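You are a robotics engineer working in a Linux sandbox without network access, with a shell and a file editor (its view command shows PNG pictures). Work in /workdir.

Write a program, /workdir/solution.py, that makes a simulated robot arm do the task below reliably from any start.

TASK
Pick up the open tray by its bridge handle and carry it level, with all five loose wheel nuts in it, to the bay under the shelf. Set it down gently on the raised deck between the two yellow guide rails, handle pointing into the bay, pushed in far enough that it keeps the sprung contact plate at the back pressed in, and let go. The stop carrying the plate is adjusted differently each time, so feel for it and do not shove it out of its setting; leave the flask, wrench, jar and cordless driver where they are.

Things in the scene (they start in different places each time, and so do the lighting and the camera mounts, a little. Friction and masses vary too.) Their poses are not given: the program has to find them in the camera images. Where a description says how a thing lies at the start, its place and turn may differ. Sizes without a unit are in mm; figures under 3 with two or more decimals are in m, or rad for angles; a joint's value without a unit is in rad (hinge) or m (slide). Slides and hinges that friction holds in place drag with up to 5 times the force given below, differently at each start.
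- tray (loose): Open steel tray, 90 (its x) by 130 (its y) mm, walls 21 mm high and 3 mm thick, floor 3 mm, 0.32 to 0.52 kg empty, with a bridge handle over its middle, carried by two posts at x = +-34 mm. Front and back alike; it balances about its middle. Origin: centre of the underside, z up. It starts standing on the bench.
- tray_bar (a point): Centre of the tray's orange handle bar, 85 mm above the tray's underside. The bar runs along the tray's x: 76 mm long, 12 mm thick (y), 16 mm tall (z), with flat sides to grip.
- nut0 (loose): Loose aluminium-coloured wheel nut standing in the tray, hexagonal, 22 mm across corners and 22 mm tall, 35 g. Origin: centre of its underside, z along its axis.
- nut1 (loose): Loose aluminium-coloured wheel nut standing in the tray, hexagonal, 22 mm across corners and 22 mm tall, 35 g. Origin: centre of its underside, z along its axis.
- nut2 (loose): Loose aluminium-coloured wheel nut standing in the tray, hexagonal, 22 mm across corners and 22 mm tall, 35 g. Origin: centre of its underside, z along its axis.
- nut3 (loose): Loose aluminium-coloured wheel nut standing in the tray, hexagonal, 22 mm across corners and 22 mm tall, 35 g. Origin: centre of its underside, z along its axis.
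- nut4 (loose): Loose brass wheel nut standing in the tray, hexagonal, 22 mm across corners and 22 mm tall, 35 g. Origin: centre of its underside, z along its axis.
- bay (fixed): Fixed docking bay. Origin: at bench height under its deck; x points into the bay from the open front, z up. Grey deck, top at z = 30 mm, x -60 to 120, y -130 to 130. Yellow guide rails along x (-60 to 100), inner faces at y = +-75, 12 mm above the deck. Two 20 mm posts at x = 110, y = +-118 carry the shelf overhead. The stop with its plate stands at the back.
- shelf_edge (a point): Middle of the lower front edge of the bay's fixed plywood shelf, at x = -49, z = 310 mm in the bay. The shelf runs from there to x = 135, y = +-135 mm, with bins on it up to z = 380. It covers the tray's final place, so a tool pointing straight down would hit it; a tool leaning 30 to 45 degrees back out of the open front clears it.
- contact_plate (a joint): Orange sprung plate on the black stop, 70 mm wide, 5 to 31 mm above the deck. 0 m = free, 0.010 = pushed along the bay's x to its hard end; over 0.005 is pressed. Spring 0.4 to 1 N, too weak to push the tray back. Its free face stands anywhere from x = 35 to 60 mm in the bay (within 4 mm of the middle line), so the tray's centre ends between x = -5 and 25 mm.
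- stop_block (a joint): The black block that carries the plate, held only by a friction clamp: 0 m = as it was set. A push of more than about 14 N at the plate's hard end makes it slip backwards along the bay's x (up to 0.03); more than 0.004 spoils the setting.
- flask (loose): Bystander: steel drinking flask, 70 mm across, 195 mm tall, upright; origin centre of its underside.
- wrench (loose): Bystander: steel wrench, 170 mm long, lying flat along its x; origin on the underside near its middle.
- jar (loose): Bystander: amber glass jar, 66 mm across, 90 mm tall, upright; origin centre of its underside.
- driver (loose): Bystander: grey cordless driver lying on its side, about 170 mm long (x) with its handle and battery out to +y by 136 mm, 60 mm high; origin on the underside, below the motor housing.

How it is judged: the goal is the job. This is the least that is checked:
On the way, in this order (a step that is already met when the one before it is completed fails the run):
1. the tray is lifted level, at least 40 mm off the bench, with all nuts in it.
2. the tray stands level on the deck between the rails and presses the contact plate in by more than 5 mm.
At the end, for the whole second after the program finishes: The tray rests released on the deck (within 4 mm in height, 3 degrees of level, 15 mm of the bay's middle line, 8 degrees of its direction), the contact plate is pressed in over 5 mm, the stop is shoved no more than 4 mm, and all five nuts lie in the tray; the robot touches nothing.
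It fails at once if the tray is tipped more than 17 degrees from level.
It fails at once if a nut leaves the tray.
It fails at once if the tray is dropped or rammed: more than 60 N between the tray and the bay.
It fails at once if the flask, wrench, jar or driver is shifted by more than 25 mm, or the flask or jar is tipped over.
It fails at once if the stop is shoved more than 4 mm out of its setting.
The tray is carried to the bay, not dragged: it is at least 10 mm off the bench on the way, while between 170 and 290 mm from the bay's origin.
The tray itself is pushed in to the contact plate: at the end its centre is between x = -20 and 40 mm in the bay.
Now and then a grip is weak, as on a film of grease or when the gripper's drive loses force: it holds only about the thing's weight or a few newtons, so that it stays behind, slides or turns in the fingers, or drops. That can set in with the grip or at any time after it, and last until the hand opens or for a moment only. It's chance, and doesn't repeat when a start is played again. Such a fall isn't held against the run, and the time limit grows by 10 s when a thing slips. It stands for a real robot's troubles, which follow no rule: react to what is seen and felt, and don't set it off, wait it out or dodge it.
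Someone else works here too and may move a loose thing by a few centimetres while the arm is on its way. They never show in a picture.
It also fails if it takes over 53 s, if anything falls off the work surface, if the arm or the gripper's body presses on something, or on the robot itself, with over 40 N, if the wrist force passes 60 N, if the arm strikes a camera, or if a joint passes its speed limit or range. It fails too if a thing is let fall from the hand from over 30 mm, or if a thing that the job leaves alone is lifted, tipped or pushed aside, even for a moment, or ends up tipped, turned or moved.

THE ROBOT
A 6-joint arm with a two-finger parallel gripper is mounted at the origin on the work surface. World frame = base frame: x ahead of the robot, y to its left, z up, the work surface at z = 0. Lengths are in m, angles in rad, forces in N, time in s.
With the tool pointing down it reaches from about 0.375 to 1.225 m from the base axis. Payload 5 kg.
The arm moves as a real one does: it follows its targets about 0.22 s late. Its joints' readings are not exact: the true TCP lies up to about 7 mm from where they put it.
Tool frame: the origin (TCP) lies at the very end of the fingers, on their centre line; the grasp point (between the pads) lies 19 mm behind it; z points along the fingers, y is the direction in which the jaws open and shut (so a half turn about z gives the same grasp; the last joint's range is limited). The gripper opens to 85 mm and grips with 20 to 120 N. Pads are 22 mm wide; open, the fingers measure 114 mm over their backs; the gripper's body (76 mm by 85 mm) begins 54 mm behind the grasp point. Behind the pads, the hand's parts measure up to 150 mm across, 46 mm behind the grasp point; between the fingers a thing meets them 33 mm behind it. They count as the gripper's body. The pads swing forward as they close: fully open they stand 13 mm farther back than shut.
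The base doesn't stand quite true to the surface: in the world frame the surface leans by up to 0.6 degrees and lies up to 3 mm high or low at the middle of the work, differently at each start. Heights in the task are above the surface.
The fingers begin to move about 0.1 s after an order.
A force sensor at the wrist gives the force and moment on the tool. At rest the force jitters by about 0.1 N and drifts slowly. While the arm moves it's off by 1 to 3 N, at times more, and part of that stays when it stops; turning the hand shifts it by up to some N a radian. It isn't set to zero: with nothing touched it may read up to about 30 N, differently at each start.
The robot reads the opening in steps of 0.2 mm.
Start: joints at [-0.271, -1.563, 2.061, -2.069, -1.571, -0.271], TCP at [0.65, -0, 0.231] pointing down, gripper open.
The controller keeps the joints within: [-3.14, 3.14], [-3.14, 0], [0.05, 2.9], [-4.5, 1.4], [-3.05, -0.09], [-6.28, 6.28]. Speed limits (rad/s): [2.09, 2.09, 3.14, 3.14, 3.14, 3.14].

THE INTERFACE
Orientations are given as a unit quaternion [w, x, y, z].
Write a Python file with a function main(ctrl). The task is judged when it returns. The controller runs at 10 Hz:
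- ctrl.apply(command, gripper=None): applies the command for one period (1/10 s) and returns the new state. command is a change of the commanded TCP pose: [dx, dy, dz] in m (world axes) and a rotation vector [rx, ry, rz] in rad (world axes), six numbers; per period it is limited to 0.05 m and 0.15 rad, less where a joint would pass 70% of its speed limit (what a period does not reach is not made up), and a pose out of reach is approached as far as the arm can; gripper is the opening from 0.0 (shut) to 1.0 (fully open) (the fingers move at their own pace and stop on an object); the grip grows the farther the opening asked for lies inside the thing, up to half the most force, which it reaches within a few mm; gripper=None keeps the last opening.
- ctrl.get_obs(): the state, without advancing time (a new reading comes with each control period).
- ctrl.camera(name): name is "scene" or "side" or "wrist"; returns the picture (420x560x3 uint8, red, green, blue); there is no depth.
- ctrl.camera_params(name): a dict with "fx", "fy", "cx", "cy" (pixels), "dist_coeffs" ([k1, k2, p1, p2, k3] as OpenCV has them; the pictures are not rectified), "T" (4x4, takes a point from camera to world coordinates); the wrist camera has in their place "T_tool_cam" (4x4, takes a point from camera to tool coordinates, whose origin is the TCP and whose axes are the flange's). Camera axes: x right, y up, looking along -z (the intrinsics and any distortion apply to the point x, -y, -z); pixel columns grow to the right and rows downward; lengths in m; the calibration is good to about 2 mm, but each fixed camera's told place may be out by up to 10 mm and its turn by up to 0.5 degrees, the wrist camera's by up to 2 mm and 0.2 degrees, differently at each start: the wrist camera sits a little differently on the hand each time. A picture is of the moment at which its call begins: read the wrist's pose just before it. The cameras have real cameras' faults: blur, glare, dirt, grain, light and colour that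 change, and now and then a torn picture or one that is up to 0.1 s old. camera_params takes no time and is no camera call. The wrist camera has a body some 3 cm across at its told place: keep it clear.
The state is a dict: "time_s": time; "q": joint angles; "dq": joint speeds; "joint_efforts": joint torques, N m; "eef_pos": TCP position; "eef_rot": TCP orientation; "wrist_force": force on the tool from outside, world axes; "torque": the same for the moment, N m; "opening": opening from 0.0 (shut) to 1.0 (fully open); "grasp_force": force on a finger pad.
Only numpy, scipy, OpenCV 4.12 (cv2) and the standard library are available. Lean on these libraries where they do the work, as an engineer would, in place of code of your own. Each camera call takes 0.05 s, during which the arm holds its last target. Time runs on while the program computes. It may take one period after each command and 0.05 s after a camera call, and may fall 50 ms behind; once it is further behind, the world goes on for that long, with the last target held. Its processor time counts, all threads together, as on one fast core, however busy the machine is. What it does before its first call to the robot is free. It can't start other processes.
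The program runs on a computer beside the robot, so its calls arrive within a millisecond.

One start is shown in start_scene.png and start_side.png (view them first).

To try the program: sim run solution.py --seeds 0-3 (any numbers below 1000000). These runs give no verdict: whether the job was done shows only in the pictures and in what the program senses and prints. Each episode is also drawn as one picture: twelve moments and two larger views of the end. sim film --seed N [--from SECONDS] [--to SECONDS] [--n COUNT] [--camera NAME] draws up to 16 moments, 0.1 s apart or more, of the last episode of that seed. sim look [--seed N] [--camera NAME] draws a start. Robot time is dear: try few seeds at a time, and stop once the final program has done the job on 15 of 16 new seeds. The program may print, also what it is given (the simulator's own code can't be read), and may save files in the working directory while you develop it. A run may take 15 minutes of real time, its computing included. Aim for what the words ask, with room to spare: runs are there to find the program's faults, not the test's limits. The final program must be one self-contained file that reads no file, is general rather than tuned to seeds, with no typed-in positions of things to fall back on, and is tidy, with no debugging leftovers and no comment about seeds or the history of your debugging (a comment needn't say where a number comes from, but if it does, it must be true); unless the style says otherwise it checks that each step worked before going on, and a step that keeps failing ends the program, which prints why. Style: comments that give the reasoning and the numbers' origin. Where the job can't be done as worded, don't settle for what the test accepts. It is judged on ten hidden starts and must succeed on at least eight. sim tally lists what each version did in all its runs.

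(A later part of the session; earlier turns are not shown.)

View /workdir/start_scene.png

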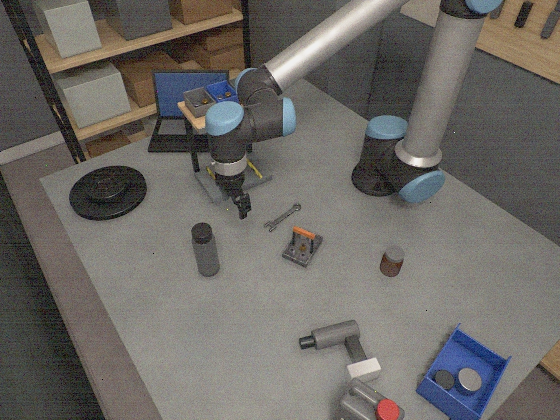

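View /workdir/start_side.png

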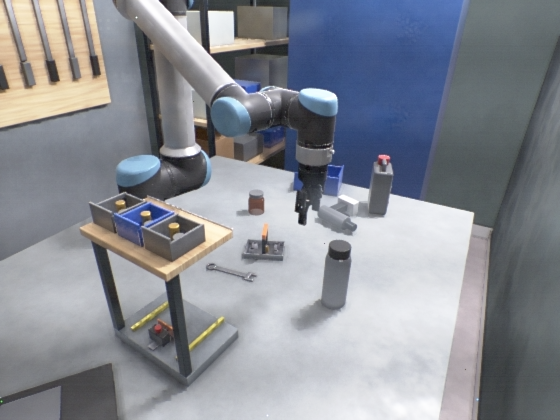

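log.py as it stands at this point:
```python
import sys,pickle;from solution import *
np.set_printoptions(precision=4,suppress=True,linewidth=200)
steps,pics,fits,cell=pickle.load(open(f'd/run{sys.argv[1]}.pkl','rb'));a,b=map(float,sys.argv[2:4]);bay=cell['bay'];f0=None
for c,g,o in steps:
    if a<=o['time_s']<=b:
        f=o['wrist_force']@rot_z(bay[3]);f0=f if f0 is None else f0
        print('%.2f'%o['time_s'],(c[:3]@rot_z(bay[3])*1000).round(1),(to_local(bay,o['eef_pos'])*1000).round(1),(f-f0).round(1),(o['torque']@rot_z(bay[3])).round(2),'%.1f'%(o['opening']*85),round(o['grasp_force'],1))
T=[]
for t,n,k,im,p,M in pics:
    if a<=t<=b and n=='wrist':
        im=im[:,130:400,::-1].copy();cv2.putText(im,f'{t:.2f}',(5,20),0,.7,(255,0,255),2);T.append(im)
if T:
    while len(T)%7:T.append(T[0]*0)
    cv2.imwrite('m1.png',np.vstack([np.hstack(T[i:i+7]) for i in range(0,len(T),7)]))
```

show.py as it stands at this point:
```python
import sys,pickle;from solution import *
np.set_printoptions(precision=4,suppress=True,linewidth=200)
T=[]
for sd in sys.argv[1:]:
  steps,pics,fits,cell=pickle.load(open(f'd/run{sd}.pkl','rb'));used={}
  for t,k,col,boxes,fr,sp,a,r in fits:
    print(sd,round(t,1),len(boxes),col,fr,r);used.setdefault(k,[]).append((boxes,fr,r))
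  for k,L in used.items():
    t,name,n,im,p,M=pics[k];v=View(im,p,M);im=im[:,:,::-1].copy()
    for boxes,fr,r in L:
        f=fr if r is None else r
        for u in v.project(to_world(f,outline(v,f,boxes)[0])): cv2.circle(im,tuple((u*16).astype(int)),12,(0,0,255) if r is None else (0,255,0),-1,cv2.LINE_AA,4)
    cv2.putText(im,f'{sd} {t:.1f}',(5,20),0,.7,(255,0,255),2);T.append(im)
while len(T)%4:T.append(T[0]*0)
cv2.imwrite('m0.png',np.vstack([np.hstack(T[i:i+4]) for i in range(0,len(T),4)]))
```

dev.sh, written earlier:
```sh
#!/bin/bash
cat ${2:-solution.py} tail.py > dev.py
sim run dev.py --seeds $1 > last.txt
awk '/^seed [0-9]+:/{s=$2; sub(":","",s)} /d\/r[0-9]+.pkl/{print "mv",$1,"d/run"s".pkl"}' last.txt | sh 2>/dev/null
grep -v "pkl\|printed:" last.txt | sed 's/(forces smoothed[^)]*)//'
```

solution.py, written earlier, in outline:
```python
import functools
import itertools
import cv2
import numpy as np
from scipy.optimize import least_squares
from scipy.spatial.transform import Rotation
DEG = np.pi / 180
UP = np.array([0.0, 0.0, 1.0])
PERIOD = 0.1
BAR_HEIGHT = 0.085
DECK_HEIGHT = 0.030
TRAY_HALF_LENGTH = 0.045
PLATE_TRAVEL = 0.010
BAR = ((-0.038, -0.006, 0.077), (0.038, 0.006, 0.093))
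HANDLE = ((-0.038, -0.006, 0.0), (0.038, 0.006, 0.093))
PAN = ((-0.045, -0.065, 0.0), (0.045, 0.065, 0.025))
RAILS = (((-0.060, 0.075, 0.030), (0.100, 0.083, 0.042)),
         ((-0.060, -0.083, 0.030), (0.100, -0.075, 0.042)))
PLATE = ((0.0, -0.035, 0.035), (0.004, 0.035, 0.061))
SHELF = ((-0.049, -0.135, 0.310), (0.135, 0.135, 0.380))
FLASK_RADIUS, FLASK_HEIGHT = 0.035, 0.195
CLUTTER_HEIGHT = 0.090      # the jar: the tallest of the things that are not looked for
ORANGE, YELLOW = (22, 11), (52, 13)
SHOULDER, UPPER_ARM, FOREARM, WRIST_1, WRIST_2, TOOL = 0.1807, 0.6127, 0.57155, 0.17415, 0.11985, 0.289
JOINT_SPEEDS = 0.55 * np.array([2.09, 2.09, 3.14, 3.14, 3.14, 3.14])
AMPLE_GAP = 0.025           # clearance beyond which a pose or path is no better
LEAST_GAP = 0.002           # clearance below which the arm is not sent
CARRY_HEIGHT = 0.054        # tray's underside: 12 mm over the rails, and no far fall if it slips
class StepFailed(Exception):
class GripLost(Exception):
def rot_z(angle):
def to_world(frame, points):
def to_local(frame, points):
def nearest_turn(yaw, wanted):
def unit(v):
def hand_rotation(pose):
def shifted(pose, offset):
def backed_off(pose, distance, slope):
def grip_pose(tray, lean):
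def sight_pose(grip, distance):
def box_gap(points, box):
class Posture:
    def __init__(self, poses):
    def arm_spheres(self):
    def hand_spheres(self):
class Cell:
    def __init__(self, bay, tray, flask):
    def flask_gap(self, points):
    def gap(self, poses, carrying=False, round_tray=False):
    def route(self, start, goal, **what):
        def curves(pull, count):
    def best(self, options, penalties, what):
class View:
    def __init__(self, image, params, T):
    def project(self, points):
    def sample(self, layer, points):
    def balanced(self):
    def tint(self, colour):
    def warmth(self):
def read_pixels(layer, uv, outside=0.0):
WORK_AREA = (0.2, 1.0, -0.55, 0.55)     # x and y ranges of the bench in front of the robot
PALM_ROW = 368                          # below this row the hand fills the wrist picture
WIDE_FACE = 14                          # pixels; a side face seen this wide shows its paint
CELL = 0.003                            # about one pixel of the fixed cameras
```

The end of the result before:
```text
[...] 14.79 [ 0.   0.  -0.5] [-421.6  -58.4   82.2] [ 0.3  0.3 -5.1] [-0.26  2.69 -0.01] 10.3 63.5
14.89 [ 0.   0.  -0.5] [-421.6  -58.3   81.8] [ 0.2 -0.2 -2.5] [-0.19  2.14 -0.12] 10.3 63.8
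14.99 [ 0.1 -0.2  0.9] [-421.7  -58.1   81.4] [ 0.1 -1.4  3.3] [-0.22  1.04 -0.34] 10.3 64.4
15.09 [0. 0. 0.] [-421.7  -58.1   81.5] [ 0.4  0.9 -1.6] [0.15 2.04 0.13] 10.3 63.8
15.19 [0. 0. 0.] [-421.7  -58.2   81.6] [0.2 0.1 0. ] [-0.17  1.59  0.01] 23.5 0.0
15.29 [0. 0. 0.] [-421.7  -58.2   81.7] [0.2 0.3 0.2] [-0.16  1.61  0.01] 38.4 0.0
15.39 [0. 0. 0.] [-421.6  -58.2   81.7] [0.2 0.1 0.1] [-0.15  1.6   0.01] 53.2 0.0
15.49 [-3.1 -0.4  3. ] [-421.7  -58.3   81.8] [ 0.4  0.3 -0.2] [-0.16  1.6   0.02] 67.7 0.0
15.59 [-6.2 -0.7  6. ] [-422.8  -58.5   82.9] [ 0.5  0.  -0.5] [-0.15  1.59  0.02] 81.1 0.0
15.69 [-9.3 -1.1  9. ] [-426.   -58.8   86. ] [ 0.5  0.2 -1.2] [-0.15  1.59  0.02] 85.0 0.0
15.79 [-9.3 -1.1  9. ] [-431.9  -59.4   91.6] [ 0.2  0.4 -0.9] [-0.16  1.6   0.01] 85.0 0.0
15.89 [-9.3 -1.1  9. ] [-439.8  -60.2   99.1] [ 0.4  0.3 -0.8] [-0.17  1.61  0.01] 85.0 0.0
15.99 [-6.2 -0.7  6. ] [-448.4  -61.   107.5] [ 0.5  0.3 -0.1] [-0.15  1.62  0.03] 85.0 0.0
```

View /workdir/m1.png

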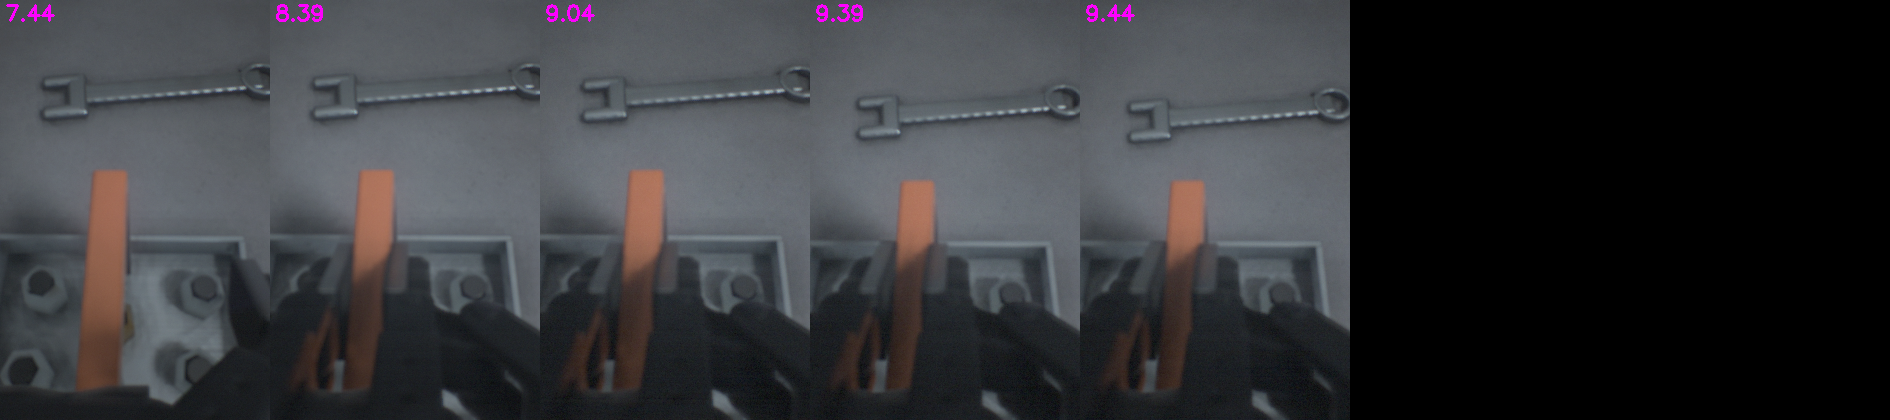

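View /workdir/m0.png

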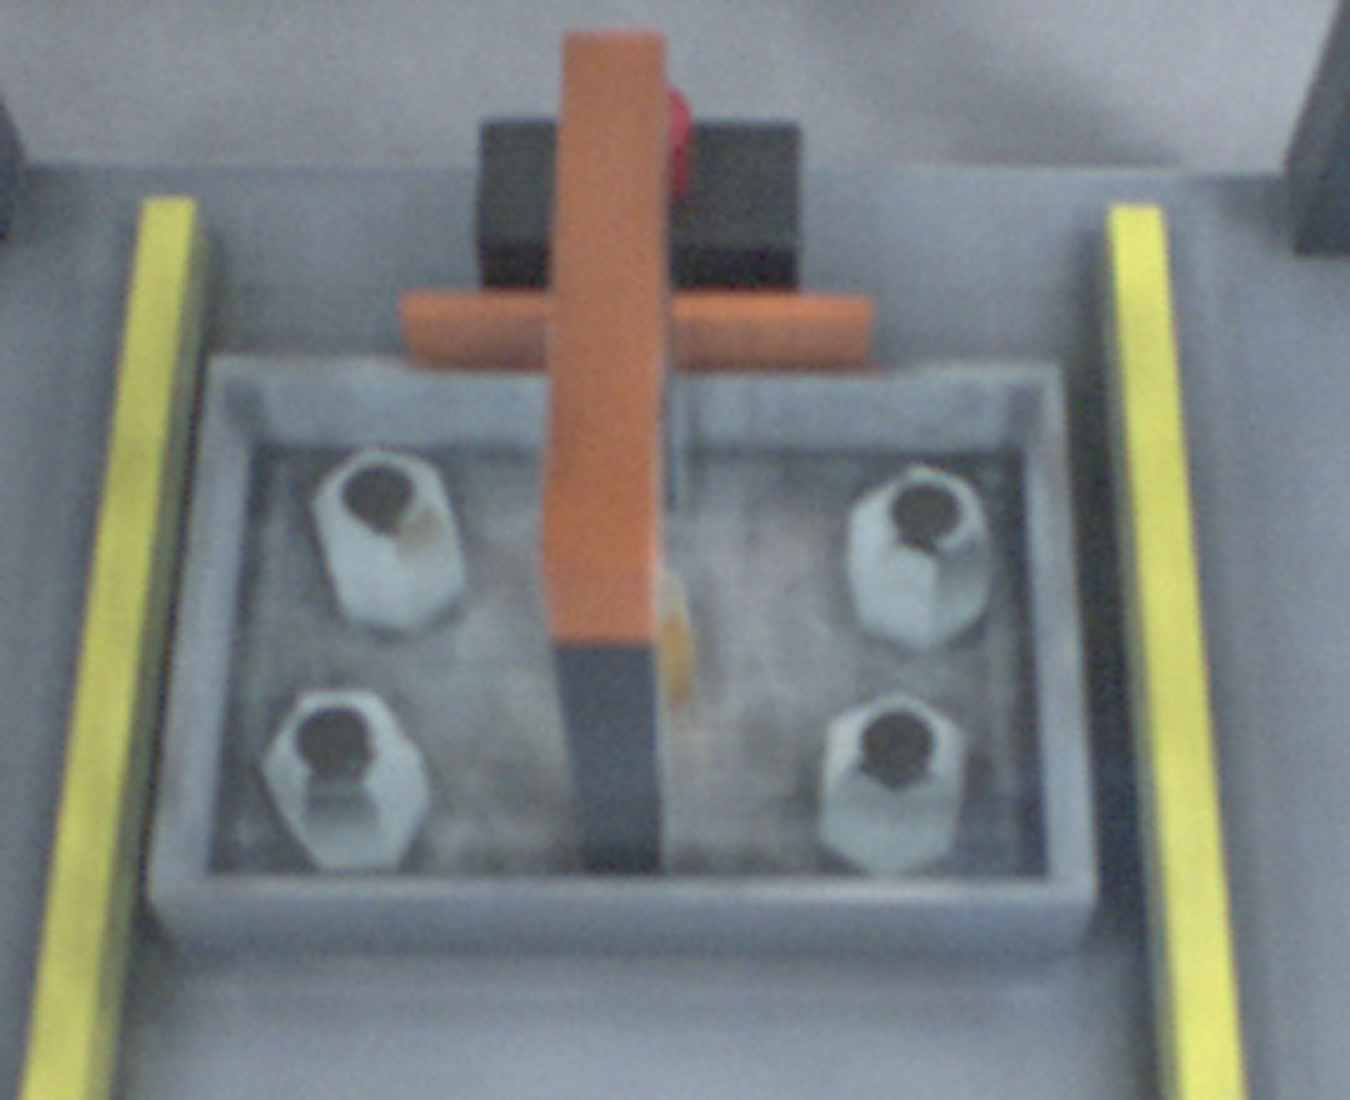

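```bash
cd /workdir; cat > t.py <<'E'
import pickle;from solution import *
np.set_printoptions(precision=4,suppress=True,linewidth=200)
steps,pics,fits,cell=pickle.load(open('d/run1.pkl','rb'))
for k in (2,fits[-3][1],fits[-2][1],-1):
    t,_,n,im,p,M=pics[k];v=View(im,p,M)
    bay=fit_boxes(v,RAILS,cell['bay'],(.02,.02,.01,.1),(8,4))
    pr=v.sample(v.warmth(),to_world(bay,np.array([[(x,y,.061) for y in (-.025,-.02,.02,.025)] for x in np.arange(.055,.08,.001)]))).mean(1)
    print(t,bay,pr.round(0))
E
python3 t.py; sim film --seed 1 --from 34 --to 39 --n 4 --camera side; sim film --seed 1 --from 34 --to 39 --n 4 --camera wrist
```

View /workdir/pics/part_3_1.png

View /workdir/pics/part_4_1.png

```text
2.8917 [ 0.4738 -0.2595  0.0051 -1.6457] [51. 52. 54. 56. 56. 50. 37. 21.  6. -1. -1. -1. -1. -1. -1. -1. -1. -1. -0. -1. -1. -2. -2. -2. -1.]
30.4417 [ 0.474  -0.2606  0.0044 -1.6454] [57. 60. 65. 70. 69. 59. 41. 21.  2. -3. -3. -3. -3. -3. -3. -2. -2. -3. -3. -3. -3. -4. -4. -4. -3.]
41.7917 [ 0.4737 -0.2599  0.0053 -1.6461] [29. 32. 34. 35. 37. 40. 46. 52. 56. 53. 43. 29. 16.  3. -1. -2. -1. -1. -1. -2. -3. -3. -3. -3. -4.]
51.5417 [ 0.4737 -0.2599  0.0052 -1.6458] [29. 33. 36. 37. 38. 42. 47. 53. 56. 54. 44. 29. 15.  4. -0. -1. -1. -1. -1. -2. -2. -2. -2. -3. -3.]
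picture: /workdir/pics/part_3_1.png
picture: /workdir/pics/part_4_1.png
```

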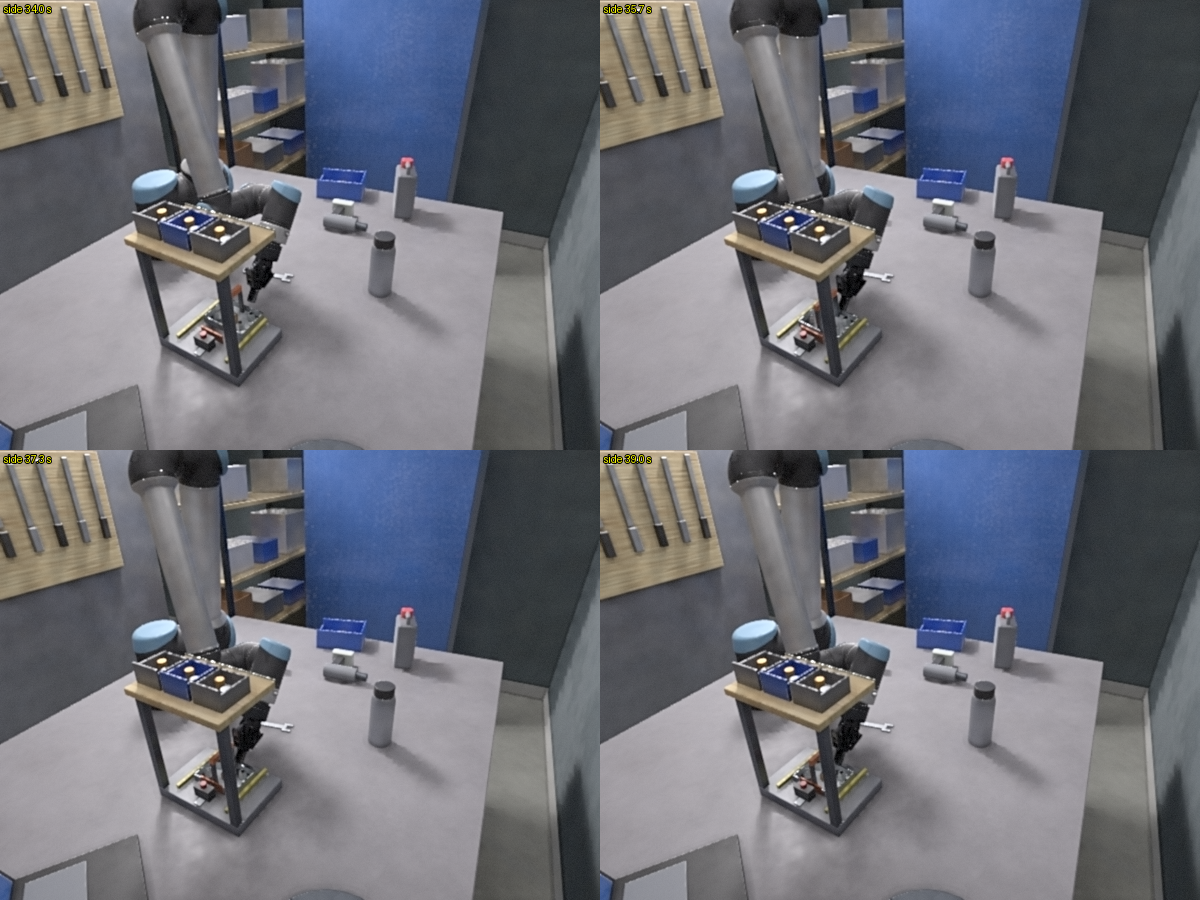

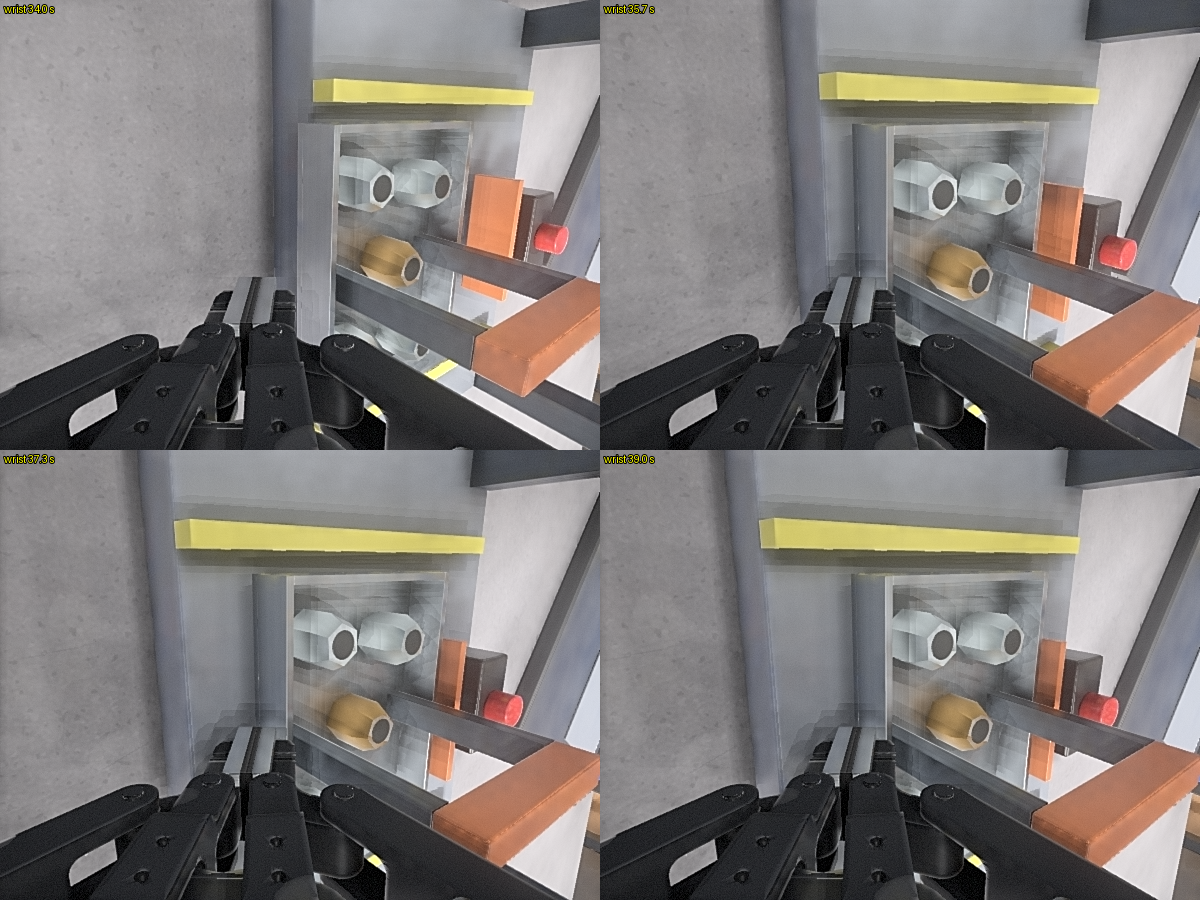

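```bash
cd /workdir; python3 log.py 1 47.9 49; ./dev.sh 5; python3 show.py 5
```

View /workdir/m0.png

```text
47.94 [ 0.3 -0.   0. ] [-30.6   0.7  39.3] [0. 0. 0.] [-0.04  1.28 -0.13] 0.0 0.0
48.04 [ 0.3 -0.   0. ] [-30.3   0.7  39.3] [-0.3  0.1 -0.1] [-0.05  1.29 -0.13] 0.0 0.0
48.14 [ 0.3 -0.   0. ] [-30.    0.7  39.3] [ 0.  -0.1 -0.2] [-0.05  1.28 -0.14] 0.0 0.0
48.24 [0.3 0.  0. ] [-29.7   0.7  39.3] [-0.  -0.1 -0. ] [-0.05  1.3  -0.11] 0.0 0.0
48.34 [ 0.3 -0.   0. ] [-29.4   0.7  39.3] [ 0.1 -0.1  0.1] [-0.03  1.29 -0.13] 0.0 0.0
48.44 [ 0.3 -0.   0. ] [-29.1   0.7  39.3] [ 0.  -0.3  0. ] [-0.05  1.29 -0.13] 0.0 0.0
48.54 [ 0.3 -0.   0. ] [-28.8   0.7  39.3] [-0.5 -0.3  0.2] [-0.06  1.39 -0.14] -0.0 0.2
48.64 [ 0.3 -0.   0. ] [-28.5   0.7  39.3] [-2.9 -0.   0.7] [-0.04  1.79 -0.13] -0.0 1.5
48.74 [ 0.3 -0.   0. ] [-28.3   0.7  39.2] [-6.2 -0.2  2.2] [-0.1   2.25 -0.16] -0.0 3.1
48.84 [-3.  0.  0.] [-28.2   0.7  39.2] [-8.4 -0.5  3.9] [-0.12  2.5  -0.21] -0.0 4.3
48.94 [-3.1  0.   3.9] [-28.9   0.7  39.3] [ 0.1 -0.3 -0.4] [-0.04  1.34 -0.13] -0.0 0.1
seed 5: ran (37.92 s, 0.37 s of it while the program computed)
  peaks : {'wrist_N': 8.64, 'joint_speed': 0.44}
          gap look into the bay [39.]
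      3.0 s  bay measured, plate at x = 37.0 mm
          gap set the tray down [ 81. 130.  40.  39.  49.]
      4.9 s  lean 62 deg, landing at x = -22 mm, turned 0 deg
     10.6 s  tray lifted, 5.6 N
     16.9 s  tray set down, +0.9 mm from the expected height
          gap push the tray in [34. 43. 35.]
     18.5 s  pushing with lean 46 deg, turned 0 deg
     25.2 s  hard end felt 7.1 mm past the plate's face, sliding 1.6 N, last 7.1 N
          gap look into the bay [38.]
     27.9 s  plate pressed 3.4 mm, tray -0.9 mm and +0.6 deg off the middle
          gap push the tray in [42. 38. 35.]
     27.9 s  pushing with lean 46 deg, turned 0 deg
     33.8 s  hard end felt 6.8 mm past the plate's face, sliding 0.1 N, last 4.0 N
          gap look into the bay [38.]
     36.5 s  plate pressed 3.5 mm, tray -0.8 mm and +0.6 deg off the middle
    stopped: the tray does not stand square against the pressed plate
seed 5 drawn, picture: /workdir/pics/film_29_5.png
1 run
5 3.1 2 0 [ 0.5922 -0.2937  0.     -1.8326] [ 0.5953 -0.2813  0.0015 -1.8262]
5 3.1 1 0 [ 0.5854 -0.319   0.0015 -1.8262] [ 0.5873 -0.3174  0.0015 -1.8262]
5 5.1 1 0 [ 0.571   0.133   0.0015 -1.9199] [ 0.5707  0.134   0.0047 -1.8755]
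5 6.6 1 0 [ 0.5697  0.136   0.0047 -1.8755] [ 0.57    0.1358  0.0047 -1.8699]
5 7.9 1 0 [ 0.569   0.1378  0.0047 -1.8699] [ 0.5699  0.1374  0.0047 -1.8682]
5 18.6 1 0 [ 0.5994 -0.2594  0.0315 -1.8262] [ 0.5997 -0.2611  0.0315 -1.8261]
5 28.1 1 0 [ 0.594  -0.283   0.0315 -1.8262] [ 0.5956 -0.2766  0.0315 -1.8158]
5 36.6 1 0 [ 0.5946 -0.2831  0.0315 -1.8262] [ 0.5956 -0.2766  0.0315 -1.8164]
```

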